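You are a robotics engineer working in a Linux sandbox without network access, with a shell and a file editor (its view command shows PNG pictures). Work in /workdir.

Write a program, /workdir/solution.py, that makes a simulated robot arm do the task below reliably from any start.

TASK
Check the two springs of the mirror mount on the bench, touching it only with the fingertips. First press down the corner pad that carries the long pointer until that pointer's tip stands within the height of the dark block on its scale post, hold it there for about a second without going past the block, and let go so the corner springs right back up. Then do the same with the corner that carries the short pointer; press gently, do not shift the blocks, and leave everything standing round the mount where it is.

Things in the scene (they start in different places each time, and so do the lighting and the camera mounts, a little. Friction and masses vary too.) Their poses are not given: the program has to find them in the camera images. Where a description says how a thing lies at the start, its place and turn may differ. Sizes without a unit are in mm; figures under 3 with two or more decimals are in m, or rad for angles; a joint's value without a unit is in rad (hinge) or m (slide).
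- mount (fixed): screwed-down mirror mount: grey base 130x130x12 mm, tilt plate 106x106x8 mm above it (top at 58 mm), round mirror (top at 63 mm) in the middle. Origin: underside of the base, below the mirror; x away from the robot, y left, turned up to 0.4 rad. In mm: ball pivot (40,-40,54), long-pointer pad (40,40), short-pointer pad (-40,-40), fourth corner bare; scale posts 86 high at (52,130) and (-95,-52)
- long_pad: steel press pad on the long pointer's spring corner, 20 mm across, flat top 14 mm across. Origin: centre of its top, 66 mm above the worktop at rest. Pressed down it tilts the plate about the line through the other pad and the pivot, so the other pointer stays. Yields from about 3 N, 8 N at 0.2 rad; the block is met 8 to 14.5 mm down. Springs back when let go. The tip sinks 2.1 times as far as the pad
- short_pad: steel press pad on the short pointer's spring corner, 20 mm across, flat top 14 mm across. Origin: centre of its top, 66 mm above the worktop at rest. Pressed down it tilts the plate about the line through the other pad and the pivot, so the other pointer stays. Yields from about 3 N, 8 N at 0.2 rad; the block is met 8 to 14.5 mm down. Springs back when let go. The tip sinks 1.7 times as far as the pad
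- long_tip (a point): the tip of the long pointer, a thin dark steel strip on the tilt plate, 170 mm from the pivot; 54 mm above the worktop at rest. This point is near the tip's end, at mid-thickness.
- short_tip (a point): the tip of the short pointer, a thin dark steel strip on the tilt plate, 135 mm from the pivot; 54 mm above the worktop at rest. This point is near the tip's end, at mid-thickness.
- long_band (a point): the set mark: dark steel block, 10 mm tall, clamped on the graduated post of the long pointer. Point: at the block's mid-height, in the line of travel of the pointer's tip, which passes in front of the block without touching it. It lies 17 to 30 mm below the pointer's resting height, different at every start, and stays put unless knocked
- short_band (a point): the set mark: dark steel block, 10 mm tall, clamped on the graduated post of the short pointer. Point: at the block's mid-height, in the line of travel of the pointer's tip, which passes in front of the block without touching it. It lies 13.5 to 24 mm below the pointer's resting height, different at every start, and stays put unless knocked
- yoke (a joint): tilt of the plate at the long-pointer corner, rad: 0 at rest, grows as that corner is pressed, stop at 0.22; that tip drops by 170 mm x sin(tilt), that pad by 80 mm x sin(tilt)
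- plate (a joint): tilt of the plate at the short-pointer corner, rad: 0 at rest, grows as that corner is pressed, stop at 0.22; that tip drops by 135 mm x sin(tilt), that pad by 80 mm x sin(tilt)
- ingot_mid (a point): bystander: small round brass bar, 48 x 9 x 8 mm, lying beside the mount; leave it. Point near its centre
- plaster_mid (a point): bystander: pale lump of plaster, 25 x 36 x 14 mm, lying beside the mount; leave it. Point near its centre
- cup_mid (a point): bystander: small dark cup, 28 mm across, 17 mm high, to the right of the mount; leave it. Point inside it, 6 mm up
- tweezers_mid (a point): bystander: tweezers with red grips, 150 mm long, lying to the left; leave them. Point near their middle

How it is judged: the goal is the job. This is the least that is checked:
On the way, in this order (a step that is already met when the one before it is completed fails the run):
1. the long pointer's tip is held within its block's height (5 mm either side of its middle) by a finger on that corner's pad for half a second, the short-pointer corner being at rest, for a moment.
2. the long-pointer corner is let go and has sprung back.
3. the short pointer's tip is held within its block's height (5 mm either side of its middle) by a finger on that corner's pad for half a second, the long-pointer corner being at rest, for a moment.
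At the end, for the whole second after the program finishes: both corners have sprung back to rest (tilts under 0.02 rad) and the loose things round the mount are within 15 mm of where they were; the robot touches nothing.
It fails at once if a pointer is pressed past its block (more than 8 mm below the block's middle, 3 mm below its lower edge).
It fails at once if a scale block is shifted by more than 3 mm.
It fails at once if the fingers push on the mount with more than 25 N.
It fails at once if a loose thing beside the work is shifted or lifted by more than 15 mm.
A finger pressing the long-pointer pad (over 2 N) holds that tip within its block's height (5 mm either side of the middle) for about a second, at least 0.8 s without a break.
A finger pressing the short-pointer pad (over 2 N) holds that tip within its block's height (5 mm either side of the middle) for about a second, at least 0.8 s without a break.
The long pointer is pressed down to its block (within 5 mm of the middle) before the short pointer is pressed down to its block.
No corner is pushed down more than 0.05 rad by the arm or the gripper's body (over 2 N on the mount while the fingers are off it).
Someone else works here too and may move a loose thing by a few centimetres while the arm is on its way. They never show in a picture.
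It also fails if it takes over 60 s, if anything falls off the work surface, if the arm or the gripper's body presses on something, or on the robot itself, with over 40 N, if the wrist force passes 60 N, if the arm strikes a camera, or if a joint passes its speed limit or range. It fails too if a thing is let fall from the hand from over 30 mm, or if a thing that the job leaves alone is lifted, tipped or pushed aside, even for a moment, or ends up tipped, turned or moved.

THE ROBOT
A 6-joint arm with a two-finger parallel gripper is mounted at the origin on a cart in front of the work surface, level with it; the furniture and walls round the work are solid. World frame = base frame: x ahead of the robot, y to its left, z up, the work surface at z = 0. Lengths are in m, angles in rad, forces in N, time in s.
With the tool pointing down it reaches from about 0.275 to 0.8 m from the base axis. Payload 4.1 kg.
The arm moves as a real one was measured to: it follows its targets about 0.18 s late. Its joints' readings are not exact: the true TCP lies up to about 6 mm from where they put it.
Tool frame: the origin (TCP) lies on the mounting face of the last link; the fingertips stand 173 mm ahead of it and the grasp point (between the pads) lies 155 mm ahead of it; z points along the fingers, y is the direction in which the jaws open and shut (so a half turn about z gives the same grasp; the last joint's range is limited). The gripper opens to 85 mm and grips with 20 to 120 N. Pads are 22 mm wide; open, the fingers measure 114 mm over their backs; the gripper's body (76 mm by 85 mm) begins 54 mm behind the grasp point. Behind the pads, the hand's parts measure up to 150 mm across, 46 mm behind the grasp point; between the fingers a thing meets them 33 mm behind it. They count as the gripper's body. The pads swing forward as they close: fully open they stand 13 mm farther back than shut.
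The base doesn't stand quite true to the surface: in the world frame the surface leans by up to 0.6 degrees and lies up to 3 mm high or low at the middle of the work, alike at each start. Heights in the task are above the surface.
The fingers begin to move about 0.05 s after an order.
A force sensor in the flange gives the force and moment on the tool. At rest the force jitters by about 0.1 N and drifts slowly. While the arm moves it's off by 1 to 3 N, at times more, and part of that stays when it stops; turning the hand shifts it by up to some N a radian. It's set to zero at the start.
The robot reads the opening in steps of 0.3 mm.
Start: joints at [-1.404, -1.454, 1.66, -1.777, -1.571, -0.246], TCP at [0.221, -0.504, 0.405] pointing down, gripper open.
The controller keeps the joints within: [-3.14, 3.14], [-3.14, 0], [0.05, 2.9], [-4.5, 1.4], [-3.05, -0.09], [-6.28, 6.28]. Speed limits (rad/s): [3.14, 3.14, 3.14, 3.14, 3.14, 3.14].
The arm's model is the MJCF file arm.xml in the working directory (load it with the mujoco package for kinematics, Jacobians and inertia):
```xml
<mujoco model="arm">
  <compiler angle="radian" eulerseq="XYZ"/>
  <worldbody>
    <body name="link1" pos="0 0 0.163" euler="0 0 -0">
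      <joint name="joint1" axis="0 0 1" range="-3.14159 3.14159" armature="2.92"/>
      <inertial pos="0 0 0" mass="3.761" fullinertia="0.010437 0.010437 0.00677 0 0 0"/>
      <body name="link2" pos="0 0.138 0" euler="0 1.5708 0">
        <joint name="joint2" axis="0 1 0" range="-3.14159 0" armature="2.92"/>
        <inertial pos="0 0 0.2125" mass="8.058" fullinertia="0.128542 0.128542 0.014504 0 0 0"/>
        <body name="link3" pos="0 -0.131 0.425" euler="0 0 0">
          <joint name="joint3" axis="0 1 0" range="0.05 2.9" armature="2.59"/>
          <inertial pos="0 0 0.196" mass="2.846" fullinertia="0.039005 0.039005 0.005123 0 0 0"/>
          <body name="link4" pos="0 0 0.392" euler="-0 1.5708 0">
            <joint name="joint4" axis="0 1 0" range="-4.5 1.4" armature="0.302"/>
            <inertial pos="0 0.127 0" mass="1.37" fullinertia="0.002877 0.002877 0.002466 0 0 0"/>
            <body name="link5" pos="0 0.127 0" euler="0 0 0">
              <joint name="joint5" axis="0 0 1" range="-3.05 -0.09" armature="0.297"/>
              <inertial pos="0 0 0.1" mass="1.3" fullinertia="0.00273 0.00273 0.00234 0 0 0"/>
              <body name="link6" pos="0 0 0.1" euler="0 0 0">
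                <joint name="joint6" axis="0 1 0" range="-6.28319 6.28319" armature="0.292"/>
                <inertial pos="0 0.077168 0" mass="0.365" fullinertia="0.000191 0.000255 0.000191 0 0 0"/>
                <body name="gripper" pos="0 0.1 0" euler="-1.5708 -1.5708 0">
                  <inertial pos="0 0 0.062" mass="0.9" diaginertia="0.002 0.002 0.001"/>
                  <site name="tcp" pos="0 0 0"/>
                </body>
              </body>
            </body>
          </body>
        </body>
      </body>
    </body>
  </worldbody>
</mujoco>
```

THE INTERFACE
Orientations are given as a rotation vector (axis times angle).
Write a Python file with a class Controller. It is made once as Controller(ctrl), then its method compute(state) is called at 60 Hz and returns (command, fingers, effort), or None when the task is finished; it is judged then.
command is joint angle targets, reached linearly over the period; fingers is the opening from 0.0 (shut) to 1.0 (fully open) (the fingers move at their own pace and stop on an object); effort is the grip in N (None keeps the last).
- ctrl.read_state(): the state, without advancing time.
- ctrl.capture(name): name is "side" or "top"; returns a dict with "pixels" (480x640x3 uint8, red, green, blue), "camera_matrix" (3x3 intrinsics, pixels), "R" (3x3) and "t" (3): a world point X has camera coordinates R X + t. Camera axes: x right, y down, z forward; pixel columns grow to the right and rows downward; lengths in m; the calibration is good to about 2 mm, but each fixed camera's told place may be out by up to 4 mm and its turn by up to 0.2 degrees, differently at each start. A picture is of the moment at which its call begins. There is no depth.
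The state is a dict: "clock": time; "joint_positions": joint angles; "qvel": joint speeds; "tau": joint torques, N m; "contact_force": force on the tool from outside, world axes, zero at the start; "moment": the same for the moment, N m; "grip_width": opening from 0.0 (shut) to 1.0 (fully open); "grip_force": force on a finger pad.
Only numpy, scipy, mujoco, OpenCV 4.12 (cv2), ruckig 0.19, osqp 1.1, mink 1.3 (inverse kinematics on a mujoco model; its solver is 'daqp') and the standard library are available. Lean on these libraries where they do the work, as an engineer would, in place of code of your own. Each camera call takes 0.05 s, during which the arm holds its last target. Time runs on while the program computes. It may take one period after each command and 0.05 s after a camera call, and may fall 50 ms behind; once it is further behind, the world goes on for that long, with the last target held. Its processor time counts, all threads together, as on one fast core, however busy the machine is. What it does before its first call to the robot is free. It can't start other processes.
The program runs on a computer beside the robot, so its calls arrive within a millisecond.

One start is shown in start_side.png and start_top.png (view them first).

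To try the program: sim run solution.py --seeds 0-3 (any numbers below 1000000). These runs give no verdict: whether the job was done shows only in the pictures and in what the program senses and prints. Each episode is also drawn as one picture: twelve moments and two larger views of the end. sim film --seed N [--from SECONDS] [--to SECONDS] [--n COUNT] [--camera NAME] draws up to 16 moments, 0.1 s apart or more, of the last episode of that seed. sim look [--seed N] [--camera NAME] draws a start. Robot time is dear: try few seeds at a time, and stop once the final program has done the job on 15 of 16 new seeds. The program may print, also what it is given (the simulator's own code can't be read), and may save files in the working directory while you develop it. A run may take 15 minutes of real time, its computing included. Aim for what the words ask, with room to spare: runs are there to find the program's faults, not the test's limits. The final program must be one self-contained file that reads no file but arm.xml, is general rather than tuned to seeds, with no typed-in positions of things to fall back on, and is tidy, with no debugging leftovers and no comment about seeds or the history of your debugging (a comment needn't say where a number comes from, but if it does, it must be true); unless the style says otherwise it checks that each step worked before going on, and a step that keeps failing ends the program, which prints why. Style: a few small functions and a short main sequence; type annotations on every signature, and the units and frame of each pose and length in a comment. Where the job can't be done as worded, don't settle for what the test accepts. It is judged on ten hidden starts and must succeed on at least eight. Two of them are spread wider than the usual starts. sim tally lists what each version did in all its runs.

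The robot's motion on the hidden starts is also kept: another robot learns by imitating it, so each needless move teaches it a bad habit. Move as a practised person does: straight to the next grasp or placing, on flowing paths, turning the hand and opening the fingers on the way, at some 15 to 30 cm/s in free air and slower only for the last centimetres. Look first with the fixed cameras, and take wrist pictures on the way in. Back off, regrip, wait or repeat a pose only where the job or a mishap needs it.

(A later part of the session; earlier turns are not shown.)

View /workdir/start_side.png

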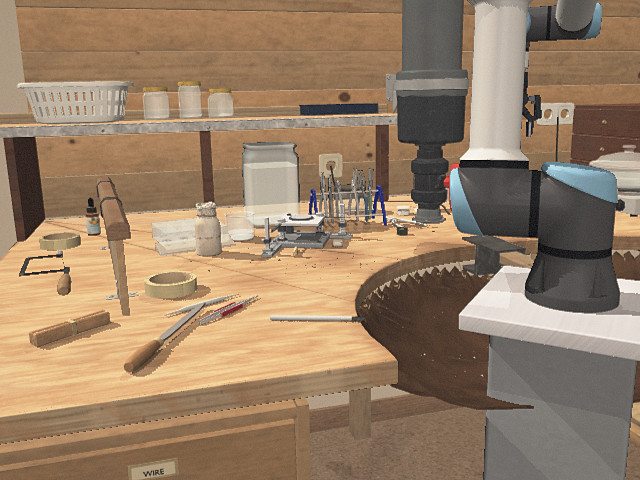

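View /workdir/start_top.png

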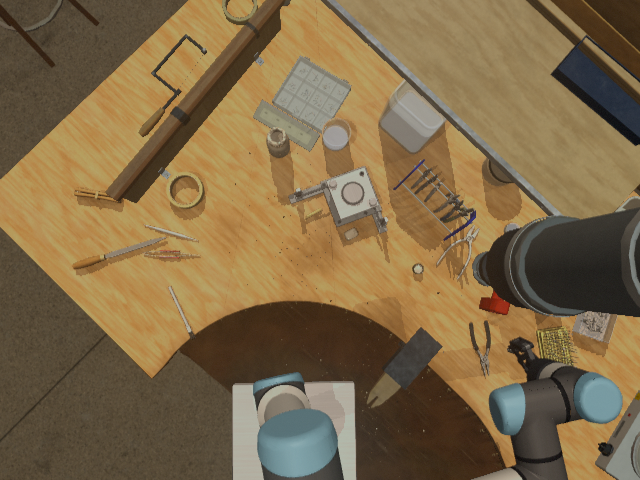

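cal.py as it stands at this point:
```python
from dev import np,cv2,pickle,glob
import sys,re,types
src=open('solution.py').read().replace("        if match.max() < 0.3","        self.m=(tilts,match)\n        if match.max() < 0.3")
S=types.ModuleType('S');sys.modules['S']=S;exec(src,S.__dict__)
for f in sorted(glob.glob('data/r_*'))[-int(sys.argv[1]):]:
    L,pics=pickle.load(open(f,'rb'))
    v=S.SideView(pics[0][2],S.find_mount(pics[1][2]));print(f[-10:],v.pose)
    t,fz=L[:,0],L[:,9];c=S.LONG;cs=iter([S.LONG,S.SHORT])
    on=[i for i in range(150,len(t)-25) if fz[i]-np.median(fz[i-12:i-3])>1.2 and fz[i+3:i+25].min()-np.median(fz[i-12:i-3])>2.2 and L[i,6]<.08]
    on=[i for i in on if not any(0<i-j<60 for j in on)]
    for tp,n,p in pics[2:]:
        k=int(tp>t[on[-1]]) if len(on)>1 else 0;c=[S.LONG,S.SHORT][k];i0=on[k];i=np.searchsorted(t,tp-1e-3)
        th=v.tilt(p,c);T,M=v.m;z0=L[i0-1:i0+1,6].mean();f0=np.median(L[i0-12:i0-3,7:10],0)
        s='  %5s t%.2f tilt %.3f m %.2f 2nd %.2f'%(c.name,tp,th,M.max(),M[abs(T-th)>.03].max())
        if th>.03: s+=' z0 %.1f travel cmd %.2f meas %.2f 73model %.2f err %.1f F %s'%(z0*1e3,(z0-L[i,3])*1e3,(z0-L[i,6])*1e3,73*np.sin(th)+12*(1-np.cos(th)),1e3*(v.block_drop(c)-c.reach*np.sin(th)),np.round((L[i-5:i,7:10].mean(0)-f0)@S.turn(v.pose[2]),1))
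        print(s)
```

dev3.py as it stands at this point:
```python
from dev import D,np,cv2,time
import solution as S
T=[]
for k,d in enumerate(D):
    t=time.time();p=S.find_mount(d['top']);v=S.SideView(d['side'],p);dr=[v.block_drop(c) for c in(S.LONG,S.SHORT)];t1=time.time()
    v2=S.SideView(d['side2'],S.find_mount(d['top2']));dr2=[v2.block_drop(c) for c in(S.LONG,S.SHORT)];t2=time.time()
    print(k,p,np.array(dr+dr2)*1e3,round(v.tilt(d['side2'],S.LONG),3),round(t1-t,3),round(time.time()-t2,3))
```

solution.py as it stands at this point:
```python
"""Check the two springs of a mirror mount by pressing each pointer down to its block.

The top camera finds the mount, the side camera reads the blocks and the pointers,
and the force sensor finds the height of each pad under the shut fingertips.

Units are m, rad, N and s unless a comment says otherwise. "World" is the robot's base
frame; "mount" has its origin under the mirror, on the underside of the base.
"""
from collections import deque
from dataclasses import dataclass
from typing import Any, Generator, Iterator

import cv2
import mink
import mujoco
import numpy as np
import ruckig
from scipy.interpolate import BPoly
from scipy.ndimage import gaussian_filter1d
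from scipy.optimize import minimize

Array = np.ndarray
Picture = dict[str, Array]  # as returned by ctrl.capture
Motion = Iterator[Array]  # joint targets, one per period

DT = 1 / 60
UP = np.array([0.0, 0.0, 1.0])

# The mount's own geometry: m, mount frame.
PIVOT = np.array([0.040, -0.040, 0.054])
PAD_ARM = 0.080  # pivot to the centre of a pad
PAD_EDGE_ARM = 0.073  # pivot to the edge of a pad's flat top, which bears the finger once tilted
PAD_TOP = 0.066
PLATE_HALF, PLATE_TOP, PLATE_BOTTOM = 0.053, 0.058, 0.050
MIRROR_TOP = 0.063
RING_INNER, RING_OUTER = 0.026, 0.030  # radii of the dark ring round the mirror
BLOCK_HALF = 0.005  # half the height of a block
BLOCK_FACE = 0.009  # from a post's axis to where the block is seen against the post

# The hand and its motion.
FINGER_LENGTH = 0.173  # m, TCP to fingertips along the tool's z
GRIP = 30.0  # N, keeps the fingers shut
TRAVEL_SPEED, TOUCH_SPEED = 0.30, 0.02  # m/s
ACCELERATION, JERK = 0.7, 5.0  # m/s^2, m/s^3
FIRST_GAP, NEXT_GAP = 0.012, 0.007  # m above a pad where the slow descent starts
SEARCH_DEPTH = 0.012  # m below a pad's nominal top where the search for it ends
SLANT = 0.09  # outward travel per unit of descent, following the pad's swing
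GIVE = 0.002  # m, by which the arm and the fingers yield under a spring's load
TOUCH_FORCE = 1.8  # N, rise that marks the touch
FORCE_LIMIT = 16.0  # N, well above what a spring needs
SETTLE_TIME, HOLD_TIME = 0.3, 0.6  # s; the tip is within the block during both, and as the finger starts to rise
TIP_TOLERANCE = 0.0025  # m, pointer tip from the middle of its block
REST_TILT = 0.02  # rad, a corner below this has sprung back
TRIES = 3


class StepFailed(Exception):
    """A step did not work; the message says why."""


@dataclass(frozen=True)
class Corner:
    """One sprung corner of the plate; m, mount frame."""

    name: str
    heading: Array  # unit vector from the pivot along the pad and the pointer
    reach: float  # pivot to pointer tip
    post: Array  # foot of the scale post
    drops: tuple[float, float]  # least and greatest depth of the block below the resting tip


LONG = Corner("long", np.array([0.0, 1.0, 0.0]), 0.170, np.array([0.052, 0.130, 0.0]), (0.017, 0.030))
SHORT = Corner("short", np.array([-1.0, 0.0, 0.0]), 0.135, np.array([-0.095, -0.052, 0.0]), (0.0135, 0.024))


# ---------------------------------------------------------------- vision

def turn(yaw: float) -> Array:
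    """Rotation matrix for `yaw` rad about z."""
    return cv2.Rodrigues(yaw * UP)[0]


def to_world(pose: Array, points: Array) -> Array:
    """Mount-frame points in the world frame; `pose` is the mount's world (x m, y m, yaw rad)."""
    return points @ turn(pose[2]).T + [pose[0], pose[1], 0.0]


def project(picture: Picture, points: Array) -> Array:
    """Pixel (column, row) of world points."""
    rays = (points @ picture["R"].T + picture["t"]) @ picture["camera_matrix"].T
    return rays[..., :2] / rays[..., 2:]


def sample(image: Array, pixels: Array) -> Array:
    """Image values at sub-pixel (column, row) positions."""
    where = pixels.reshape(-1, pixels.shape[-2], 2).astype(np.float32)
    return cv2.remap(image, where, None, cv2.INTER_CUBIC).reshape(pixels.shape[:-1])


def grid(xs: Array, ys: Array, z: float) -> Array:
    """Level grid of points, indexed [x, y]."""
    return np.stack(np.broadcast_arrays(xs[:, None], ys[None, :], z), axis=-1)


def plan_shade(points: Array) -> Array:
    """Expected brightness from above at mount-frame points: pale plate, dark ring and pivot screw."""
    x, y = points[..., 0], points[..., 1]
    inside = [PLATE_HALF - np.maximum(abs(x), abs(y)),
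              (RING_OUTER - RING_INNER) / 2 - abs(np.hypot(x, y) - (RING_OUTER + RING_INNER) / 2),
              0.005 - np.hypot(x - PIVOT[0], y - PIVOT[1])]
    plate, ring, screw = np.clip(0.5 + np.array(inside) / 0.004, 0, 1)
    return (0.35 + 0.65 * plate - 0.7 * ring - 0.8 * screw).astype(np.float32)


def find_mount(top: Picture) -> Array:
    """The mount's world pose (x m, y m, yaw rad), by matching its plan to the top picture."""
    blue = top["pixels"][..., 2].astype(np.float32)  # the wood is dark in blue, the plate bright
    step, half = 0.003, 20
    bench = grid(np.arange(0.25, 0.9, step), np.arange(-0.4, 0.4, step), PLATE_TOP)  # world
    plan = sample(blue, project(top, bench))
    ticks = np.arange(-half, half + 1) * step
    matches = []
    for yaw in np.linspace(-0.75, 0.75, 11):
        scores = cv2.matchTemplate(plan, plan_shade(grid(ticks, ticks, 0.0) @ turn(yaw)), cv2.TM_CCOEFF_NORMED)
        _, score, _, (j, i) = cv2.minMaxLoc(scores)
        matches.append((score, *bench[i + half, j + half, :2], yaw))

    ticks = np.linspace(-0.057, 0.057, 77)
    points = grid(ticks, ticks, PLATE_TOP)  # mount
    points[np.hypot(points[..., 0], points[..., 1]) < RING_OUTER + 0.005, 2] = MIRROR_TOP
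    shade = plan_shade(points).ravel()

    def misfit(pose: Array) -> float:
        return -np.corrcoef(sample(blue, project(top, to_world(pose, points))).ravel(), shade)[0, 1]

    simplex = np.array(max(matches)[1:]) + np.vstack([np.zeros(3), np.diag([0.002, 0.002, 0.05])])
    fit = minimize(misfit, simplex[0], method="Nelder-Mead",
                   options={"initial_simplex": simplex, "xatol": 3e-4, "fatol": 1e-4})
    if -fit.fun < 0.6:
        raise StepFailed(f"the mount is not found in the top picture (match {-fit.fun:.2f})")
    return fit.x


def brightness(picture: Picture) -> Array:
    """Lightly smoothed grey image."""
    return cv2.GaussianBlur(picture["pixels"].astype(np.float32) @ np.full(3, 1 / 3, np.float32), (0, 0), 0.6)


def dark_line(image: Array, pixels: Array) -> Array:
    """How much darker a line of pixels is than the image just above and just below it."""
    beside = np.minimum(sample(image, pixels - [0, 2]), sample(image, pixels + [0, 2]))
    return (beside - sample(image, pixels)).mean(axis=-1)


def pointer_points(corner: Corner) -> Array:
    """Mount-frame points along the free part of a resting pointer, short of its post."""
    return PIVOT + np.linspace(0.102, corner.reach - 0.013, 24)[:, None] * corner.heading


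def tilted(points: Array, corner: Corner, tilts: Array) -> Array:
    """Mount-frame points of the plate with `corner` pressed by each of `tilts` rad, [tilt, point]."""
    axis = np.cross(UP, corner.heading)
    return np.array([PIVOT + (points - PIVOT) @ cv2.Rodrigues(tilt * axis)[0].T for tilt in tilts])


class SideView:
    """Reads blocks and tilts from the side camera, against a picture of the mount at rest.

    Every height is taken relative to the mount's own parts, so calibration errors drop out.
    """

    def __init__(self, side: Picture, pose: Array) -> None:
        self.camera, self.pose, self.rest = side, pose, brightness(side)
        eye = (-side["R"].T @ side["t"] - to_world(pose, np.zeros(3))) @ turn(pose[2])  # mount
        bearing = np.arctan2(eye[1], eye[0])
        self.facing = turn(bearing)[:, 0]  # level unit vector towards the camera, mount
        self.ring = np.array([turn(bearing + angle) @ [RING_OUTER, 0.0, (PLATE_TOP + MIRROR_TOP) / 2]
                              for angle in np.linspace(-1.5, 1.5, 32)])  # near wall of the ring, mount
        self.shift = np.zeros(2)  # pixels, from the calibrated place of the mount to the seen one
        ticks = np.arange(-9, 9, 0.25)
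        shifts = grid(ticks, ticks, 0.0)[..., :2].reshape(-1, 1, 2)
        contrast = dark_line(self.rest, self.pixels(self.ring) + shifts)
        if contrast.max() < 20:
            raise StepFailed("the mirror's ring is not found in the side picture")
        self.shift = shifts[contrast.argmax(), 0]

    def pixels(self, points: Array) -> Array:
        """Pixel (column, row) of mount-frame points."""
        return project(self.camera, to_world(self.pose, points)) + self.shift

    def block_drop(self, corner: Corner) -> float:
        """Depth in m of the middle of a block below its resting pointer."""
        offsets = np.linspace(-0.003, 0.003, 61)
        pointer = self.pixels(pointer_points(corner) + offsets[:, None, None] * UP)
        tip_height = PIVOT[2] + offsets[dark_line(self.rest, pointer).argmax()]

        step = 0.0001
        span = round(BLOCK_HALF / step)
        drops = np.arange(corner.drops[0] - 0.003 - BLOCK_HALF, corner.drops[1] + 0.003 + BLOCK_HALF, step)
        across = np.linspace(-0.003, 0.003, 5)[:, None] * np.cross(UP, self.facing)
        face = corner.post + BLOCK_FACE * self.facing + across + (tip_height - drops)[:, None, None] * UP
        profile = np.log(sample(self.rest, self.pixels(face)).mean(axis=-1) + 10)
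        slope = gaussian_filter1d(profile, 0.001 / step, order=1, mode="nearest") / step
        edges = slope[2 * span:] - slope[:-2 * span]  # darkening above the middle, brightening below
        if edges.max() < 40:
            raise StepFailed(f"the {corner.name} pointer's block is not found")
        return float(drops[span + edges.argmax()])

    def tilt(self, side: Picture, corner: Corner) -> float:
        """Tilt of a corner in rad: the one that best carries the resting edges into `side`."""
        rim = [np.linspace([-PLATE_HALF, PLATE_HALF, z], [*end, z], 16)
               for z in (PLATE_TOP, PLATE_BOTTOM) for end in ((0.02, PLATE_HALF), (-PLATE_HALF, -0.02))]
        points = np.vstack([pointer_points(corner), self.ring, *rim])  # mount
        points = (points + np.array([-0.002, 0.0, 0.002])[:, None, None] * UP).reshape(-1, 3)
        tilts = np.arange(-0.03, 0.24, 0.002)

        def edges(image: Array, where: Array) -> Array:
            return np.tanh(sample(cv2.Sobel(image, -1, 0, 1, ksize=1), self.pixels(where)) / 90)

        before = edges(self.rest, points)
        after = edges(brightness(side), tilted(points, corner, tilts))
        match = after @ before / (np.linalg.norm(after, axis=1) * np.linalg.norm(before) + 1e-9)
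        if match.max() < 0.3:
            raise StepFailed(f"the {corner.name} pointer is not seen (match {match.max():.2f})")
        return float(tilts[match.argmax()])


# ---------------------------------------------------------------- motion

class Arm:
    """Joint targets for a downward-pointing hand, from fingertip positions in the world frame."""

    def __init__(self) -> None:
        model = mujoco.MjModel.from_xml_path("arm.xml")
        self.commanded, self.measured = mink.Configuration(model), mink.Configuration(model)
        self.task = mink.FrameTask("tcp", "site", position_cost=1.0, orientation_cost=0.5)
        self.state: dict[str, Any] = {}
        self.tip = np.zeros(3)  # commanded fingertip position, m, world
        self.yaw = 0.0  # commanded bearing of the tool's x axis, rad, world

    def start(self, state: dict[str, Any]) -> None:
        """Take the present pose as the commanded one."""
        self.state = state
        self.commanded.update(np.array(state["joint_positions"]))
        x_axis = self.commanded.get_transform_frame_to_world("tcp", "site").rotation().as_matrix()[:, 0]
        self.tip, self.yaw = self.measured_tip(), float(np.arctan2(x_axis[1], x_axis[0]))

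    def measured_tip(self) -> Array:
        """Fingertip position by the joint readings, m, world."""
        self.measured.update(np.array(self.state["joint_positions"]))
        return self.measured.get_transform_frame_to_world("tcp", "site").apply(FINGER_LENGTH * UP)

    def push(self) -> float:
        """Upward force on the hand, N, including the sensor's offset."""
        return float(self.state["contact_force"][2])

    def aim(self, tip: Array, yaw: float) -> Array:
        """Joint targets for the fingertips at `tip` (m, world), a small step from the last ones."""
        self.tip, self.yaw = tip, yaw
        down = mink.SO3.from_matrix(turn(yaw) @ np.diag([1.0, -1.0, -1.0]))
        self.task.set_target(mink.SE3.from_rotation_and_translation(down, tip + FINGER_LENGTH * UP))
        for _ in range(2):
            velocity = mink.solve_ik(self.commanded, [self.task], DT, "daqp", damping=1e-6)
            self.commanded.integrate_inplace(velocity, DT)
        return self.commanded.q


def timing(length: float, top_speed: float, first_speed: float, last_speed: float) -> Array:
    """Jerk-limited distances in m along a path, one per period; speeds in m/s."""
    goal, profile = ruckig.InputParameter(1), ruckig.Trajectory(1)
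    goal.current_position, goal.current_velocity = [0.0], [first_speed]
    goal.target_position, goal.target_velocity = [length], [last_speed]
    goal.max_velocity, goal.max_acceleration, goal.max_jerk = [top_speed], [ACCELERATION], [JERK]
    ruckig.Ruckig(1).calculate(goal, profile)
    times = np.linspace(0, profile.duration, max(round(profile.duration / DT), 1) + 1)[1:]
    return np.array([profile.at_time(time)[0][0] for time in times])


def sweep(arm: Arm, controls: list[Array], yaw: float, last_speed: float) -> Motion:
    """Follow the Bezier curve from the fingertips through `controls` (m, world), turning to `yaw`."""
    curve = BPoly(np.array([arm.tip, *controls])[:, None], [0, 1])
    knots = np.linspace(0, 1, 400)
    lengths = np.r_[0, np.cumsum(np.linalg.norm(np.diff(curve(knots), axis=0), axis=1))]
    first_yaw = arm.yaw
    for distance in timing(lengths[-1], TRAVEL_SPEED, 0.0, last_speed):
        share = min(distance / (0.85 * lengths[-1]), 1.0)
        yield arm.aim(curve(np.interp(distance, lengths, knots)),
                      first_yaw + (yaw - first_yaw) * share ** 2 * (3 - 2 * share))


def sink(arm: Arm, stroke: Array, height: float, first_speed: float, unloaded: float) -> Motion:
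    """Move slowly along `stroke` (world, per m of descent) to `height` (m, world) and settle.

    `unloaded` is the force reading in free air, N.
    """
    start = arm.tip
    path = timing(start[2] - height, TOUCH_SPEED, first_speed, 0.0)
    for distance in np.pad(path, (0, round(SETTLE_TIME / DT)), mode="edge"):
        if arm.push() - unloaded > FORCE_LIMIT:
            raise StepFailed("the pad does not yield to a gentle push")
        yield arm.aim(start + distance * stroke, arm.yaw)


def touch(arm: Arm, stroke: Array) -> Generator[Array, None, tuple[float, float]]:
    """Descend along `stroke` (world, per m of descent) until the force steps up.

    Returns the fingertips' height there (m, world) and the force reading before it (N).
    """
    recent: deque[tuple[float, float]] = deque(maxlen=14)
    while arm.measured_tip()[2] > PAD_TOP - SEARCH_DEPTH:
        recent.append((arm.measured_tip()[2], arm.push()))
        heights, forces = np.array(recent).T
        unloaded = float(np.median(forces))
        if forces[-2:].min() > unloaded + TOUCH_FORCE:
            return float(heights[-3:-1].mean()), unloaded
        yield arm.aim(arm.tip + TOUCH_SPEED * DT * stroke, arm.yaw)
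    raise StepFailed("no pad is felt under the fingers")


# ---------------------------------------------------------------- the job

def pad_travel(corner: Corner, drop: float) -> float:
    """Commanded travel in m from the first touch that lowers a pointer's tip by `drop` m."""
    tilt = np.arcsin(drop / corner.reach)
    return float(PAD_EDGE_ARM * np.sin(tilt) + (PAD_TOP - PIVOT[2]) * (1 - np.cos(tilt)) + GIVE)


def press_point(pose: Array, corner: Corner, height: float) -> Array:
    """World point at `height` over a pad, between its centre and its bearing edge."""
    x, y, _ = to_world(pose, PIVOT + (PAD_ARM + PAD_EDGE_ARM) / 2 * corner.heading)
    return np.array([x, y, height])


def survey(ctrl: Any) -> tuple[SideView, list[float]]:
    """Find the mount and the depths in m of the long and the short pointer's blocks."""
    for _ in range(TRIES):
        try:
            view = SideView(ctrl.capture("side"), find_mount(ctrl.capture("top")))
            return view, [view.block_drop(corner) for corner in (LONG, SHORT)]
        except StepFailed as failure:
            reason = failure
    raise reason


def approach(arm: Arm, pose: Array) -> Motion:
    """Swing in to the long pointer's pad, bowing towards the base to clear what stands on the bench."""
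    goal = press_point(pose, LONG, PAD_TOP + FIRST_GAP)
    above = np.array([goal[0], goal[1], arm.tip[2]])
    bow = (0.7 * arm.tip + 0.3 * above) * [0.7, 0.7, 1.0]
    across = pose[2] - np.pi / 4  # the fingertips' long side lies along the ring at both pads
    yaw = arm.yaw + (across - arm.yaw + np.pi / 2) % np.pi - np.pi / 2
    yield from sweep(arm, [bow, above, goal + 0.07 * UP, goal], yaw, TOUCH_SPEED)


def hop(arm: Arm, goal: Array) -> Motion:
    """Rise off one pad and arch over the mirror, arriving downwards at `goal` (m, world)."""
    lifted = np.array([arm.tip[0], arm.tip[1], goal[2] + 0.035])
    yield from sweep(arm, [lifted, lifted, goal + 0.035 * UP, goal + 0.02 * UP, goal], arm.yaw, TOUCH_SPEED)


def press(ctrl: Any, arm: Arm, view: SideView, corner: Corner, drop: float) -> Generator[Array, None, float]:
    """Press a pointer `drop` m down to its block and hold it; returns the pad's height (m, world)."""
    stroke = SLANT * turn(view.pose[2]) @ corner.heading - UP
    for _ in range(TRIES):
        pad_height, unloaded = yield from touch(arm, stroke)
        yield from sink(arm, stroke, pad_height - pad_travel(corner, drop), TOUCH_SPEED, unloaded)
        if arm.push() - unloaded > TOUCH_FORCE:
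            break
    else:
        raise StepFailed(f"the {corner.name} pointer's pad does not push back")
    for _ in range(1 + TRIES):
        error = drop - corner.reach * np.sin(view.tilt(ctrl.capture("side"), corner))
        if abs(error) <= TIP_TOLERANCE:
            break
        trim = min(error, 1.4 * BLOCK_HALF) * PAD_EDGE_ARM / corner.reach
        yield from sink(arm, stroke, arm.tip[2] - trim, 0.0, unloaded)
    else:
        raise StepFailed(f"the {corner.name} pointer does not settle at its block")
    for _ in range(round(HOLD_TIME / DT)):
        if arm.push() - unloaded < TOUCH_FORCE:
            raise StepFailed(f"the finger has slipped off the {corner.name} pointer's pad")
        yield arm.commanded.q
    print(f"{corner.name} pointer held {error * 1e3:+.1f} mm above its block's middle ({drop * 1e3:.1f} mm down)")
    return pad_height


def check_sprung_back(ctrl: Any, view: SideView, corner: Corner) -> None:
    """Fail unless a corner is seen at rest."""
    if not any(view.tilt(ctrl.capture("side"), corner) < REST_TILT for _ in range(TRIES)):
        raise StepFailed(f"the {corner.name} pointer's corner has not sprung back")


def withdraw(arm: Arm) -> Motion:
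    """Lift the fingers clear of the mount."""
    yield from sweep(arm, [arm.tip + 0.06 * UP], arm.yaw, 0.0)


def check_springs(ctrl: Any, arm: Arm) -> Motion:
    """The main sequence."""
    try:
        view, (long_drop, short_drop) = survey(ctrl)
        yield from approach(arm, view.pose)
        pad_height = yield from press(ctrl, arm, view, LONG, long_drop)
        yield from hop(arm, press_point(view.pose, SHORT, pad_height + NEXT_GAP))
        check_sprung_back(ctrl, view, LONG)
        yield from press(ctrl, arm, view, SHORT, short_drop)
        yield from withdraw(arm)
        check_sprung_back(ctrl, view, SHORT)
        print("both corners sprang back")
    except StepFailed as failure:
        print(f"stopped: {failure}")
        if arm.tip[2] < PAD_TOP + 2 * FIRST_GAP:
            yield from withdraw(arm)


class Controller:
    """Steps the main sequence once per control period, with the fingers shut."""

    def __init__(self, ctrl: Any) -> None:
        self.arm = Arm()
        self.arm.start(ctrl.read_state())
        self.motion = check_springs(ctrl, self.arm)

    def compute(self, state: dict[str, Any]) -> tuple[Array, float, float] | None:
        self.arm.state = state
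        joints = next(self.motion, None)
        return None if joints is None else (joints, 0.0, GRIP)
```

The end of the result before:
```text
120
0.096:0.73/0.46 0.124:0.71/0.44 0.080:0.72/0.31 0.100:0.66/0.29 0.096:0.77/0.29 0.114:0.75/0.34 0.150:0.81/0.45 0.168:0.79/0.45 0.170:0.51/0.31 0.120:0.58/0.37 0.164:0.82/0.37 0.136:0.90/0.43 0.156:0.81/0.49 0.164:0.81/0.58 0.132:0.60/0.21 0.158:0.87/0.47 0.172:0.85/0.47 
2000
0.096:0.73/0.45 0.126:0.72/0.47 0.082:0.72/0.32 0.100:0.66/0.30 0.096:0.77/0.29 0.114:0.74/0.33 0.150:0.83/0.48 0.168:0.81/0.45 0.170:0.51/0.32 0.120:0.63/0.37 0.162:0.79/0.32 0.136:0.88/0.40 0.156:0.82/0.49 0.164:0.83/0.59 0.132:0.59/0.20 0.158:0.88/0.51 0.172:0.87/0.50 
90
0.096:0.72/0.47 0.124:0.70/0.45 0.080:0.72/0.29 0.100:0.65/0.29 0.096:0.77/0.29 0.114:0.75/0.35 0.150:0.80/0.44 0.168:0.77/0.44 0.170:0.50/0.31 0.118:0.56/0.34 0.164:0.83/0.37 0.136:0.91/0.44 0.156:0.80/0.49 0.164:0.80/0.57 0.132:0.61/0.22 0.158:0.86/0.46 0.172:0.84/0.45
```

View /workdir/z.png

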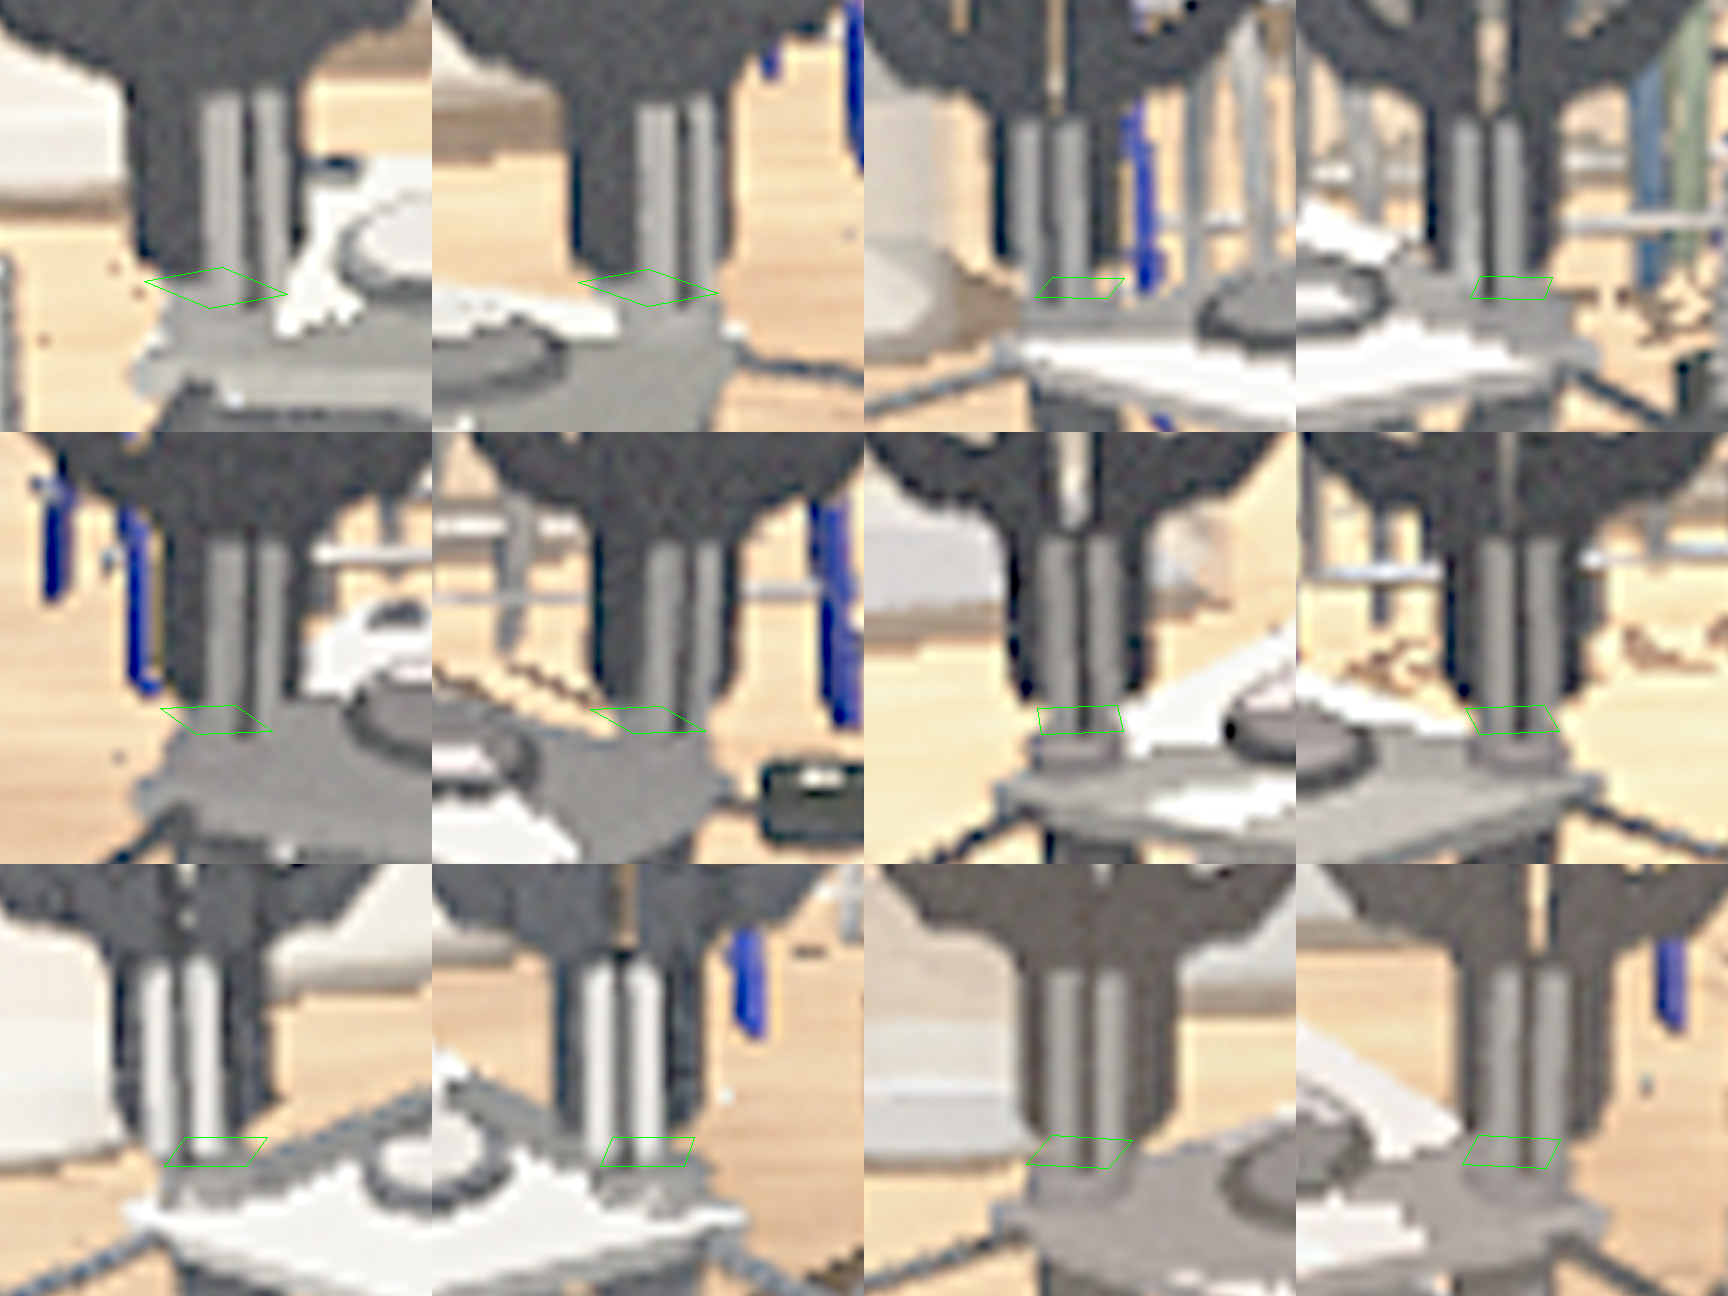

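```bash
cd /workdir; python - <<'E'
s=open('solution.py').read()
def R(a,b):
    global s
    assert s.count(a)==1,a
    s=s.replace(a,b)
R("self.pixels(where)) / 90)","self.pixels(where)) / 120)")
R('''        offsets = np.linspace(-0.003, 0.003, 61)
        pointer = self.pixels(pointer_points(corner) + offsets[:, None, None] * UP)
        tip_height = PIVOT[2] + offsets[dark_line(self.rest, pointer).argmax()]

''','')
R("(tip_height - drops)","(PIVOT[2] - drops)")
R('''        self.shift = shifts[contrast.argmax(), 0]
''','''        self.shift = shifts[contrast.argmax(), 0]
        # The pointers refine the row; both are used, as one of them may be seen end-on.
        pointers = self.pixels(np.vstack([pointer_points(LONG), pointer_points(SHORT)]))
        shifts = np.linspace([0, -1.5], [0, 1.5], 61)[:, None]
        self.shift = self.shift + shifts[dark_line(self.rest, pointers + shifts).argmax(), 0]
''')
open('solution.py','w').write(s)
E
python dev3.py; python cal.py 6 | grep z0 | awk '{printf "%s:%s/%s ",$4,$6,$8} END{print ""}'
sed 's/^S=types/src=src.replace("[pointer_points(corner), self.ring","[self.ring")\nS=types/' cal.py > cal2.py; python cal2.py 6 | grep z0 | awk '{printf "%s:%s/%s ",$4,$6,$8} END{print ""}'
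```

```text
0 [0.5504 0.077  0.3601] [21.7 13.1 21.7 13. ] 0.0 0.097 0.019
1 [ 0.5653 -0.1837 -0.3935] [20.3 21.5 20.5 21.6] 0.0 0.088 0.019
2 [ 0.5771  0.022  -0.3379] [26.3 23.6 26.2 23.6] 0.0 0.086 0.019
3 [ 0.4887 -0.1255  0.0699] [30.6 15.5 30.4 15.3] 0.0 0.093 0.018
4 [ 0.5495 -0.0586 -0.1716] [28.9 17.8 28.9 17.8] 0.0 0.092 0.019
5 [ 0.5735  0.0307 -0.3492] [22.3 22.9 22.4 23. ] 0.0 0.095 0.019
6 [ 0.5582 -0.0289 -0.0987] [26.7 13.5 26.6 13.6] 0.0 0.1 0.019
7 [ 0.585   0.0414 -0.2254] [25.2 23.6 25.1 23.9] 0.0 0.093 0.019
8 [0.5834 0.0456 0.2291] [22.5 14.8 22.4 14.8] 0.0 0.094 0.019
9 [ 0.6052 -0.0668  0.2229] [28.5 15.7 28.6 15.8] 0.0 0.097 0.019
10 [ 0.5605  0.0317 -0.2823] [28.6 13.8 28.5 13.9] 0.0 0.092 0.02
11 [ 0.5479 -0.0348 -0.3812] [26.3 19.1 26.3 19.1] 0.0 0.096 0.019
12 [ 0.5311  0.0108 -0.2602] [22.9 16.5 22.7 16.6] 0.0 0.095 0.019
13 [ 0.6008 -0.026  -0.1938] [22.4 17.7 22.3 17.9] 0.0 0.092 0.018
14 [ 0.5945 -0.0505  0.2941] [23.6 15.3 23.8 15.5] 0.0 0.094 0.019
15 [ 0.5769  0.0094 -0.3617] [28.3 17.1 28.4 17. ] 0.0 0.091 0.018
16 [ 0.5944 -0.0891 -0.1092] [17.4 18.3 17.3 18.2] 0.0 0.087 0.019
17 [ 0.5462  0.0192 -0.1288] [29.6 19.4 29.7 19.4] 0.0 0.09 0.018
18 [ 0.5959 -0.0759 -0.3348] [17.5 20.7 17.5 20.7] 0.0 0.089 0.019
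19 [ 0.5747  0.0425 -0.3514] [25.3 16.9 25.3 17. ] 0.0 0.103 0.018
20 [ 0.5635 -0.1292  0.0286] [26.6 20.3 26.5 20.3] 0.0 0.093 0.019
21 [ 0.5573 -0.0208 -0.331 ] [26.5 14.8 26.6 14.8] 0.0 0.089 0.019
22 [ 0.6581 -0.1118  0.1209] [26.9 16.8 27.1 17. ] 0.0 0.094 0.019
23 [ 0.6168  0.057  -0.3125] [22.2 18.3 22.2 18.3] 0.0 0.085 0.019
0.096:0.72/0.46 0.126:0.72/0.48 0.082:0.73/0.34 0.100:0.67/0.34 0.094:0.79/0.40 0.114:0.77/0.38 0.150:0.86/0.54 0.168:0.84/0.53 0.170:0.46/0.24 0.116:0.64/0.43 0.162:0.85/0.30 0.136:0.90/0.40 0.156:0.82/0.47 0.166:0.80/0.56 0.132:0.66/0.21 0.158:0.89/0.55 0.172:0.88/0.54 
0.094:0.70/0.54 0.126:0.69/0.58 0.078:0.66/0.55 0.092:0.59/0.52 0.092:0.76/0.59 0.112:0.74/0.59 0.144:0.87/0.69 0.160:0.86/0.69 0.166:0.42/0.28 0.122:0.78/0.62 0.160:0.83/0.56 0.132:0.90/0.62 0.156:0.84/0.63 0.162:0.87/0.65 0.132:0.63/0.41 0.158:0.87/0.67 0.172:0.85/0.65
```

```bash
cd /workdir; python - <<'E'
s=open('solution.py').read()
a=s.index("def press(ctrl");b=s.index("def check_sprung_back")
s=s[:a]+'''def press(ctrl: Any, arm: Arm, view: SideView, corner: Corner, drop: float) -> Generator[Array, None, float]:
    """Press a pointer `drop` m down to its block and hold it; returns the pad's height (m, world)."""
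    stroke = SLANT * turn(view.pose[2]) @ corner.heading - UP  # world, per m of descent
    for _ in range(TRIES):
        pad_height, unloaded = yield from touch(arm, stroke)
        yield from sink(arm, stroke, pad_height - pad_travel(corner, drop), TOUCH_SPEED, unloaded)
        if arm.push() - unloaded > TOUCH_FORCE:
            break
    else:
        raise StepFailed(f"the {corner.name} pointer's pad does not push back")

    for trims in range(TRIES + 1):
        error = drop - corner.reach * np.sin(view.tilt(ctrl.capture("side"), corner))  # m, tip above the middle
        if abs(error) <= TIP_TOLERANCE:
            break
        if trims == TRIES:
            raise StepFailed(f"the {corner.name} pointer does not settle at its block")
        trim = min(error, BLOCK_HALF) * PAD_EDGE_ARM / corner.reach
        yield from sink(arm, stroke, arm.tip[2] - trim, 0.0, unloaded)

    yield from hold(arm, unloaded)
    print(f"{corner.name} pointer held {error * 1e3:+.1f} mm above its block's middle "
          f"({drop * 1e3:.1f} mm down, {trims} trims)")
    return pad_height


'''+s[b:]
s=s.replace('''# ---------------------------------------------------------------- the job
''','''def hold(arm: Arm, unloaded: float) -> Motion:
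    """Keep still on the pad; `unloaded` is the force reading in free air, N."""
    for _ in range(round(HOLD_TIME / DT)):
        if arm.push() - unloaded < TOUCH_FORCE:
            raise StepFailed("the fingers have slipped off the pad")
        yield arm.commanded.q


# ---------------------------------------------------------------- the job
''')
s=s.replace("goal = press_point(pose, LONG, PAD_TOP + FIRST_GAP)","goal = press_point(pose, LONG, PAD_TOP + FIRST_GAP)  # m, world, as are the next two")
s=s.replace('''"""World point at `height` over a pad, between its centre and its bearing edge."""''','''"""Point (m, world) at `height` over a pad, between its centre and its bearing edge."""''')
s=s.replace('''"mount" has its origin under the mirror, on the underside of the base.
''','''"mount" has its origin under the mirror, on the underside of the base. A `pose`
is the mount's (x m, y m, yaw rad) in the world frame.
''')
s=s.replace('''"""Mount-frame points in the world frame; `pose` is the mount's world (x m, y m, yaw rad)."""''','''"""Mount-frame points in the world frame."""''')
open('solution.py','w').write(s)
E
sed 's/        if edges.max() < 40/        print("edge",round(float(edges.max())),end=" ")\n&/' solution.py > s2.py; sed 's/import solution as S/import s2 as S/' dev3.py > d4.py; python d4.py | grep -o 'edge [0-9]*' | sort -k2 -n | head -3; sed -n 1,75p solution.py
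cat solution.py wrap.txt > t.py; sim run t.py --seeds 8,11,20,22 2>&1 | grep -v drawn
```

```text
edge 148
edge 149
edge 163
"""Check the two springs of a mirror mount by pressing each pointer down to its block.

The top camera finds the mount, the side camera reads the blocks and the pointers,
and the force sensor finds the height of each pad under the shut fingertips.

Units are m, rad, N and s unless a comment says otherwise. "World" is the robot's base
frame; "mount" has its origin under the mirror, on the underside of the base. A `pose`
is the mount's (x m, y m, yaw rad) in the world frame.
"""
from collections import deque
from dataclasses import dataclass
from typing import Any, Generator, Iterator

import cv2
import mink
import mujoco
import numpy as np
import ruckig
from scipy.interpolate import BPoly
from scipy.ndimage import gaussian_filter1d
from scipy.optimize import minimize

Array = np.ndarray
Picture = dict[str, Array]  # as returned by ctrl.capture
Motion = Iterator[Array]  # joint targets, one per period

DT = 1 / 60
UP = np.array([0.0, 0.0, 1.0])

# The mount's own geometry: m, mount frame.
PIVOT = np.array([0.040, -0.040, 0.054])
PAD_ARM = 0.080  # pivot to the centre of a pad
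PAD_EDGE_ARM = 0.073  # pivot to the edge of a pad's flat top, which bears the finger once tilted
PAD_TOP = 0.066
PLATE_HALF, PLATE_TOP, PLATE_BOTTOM = 0.053, 0.058, 0.050
MIRROR_TOP = 0.063
RING_INNER, RING_OUTER = 0.026, 0.030  # radii of the dark ring round the mirror
BLOCK_HALF = 0.005  # half the height of a block
BLOCK_FACE = 0.009  # from a post's axis to where the block is seen against the post

# The hand and its motion.
FINGER_LENGTH = 0.173  # m, TCP to fingertips along the tool's z
GRIP = 30.0  # N, keeps the fingers shut
TRAVEL_SPEED, TOUCH_SPEED = 0.30, 0.02  # m/s
ACCELERATION, JERK = 0.7, 5.0  # m/s^2, m/s^3
FIRST_GAP, NEXT_GAP = 0.012, 0.007  # m above a pad where the slow descent starts
SEARCH_DEPTH = 0.012  # m below a pad's nominal top where the search for it ends
SLANT = 0.09  # outward travel per unit of descent, following the pad's swing
GIVE = 0.002  # m, by which the arm and the fingers yield under a spring's load
TOUCH_FORCE = 1.8  # N, rise that marks the touch
FORCE_LIMIT = 16.0  # N, well above what a spring needs
SETTLE_TIME, HOLD_TIME = 0.3, 0.6  # s; the tip is within the block during both, and as the finger starts to rise
TIP_TOLERANCE = 0.0025  # m, pointer tip from the middle of its block
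REST_TILT = 0.02  # rad, a corner below this has sprung back
TRIES = 3


class StepFailed(Exception):
    """A step did not work; the message says why."""


@dataclass(frozen=True)
class Corner:
    """One sprung corner of the plate; m, mount frame."""

    name: str
    heading: Array  # unit vector from the pivot along the pad and the pointer
    reach: float  # pivot to pointer tip
    post: Array  # foot of the scale post
    drops: tuple[float, float]  # least and greatest depth of the block below the resting tip


LONG = Corner("long", np.array([0.0, 1.0, 0.0]), 0.170, np.array([0.052, 0.130, 0.0]), (0.017, 0.030))
SHORT = Corner("short", np.array([-1.0, 0.0, 0.0]), 0.135, np.array([-0.095, -0.052, 0.0]), (0.0135, 0.024))

seed 8: ran (10.57 s)
  peaks (forces smoothed over 0.04 s; joint_speed as a share of its limit): {'wrist_N': 7.14, 'joint_speed': 0.24}
  printed:
    long pointer held -0.2 mm above its block's middle (22.5 mm down, 0 trims)
    short pointer held -0.3 mm above its block's middle (14.8 mm down, 0 trims)
    both corners sprang back
seed 11: ran (10.55 s, 0.05 s of it while the program computed)
  peaks (forces smoothed over 0.04 s; joint_speed as a share of its limit): {'wrist_N': 8.01, 'joint_speed': 0.23}
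  printed:
    long pointer held +1.2 mm above its block's middle (26.3 mm down, 0 trims)
    short pointer held -0.0 mm above its block's middle (19.1 mm down, 0 trims)
    both corners sprang back
seed 20: ran (10.37 s)
  peaks (forces smoothed over 0.04 s; joint_speed as a share of its limit): {'wrist_N': 7.76, 'joint_speed': 0.22}
  printed:
    long pointer held +0.2 mm above its block's middle (26.6 mm down, 0 trims)
    short pointer held +0.7 mm above its block's middle (20.3 mm down, 0 trims)
    both corners sprang back
seed 22: ran (10.53 s)
  peaks (forces smoothed over 0.04 s; joint_speed as a share of its limit): {'wrist_N': 7.76, 'joint_speed': 0.21}
  printed:
    long pointer held -0.5 mm above its block's middle (26.9 mm down, 0 trims)
    short pointer held -0.2 mm above its block's middle (16.8 mm down, 0 trims)
    both corners sprang back
4 run
```

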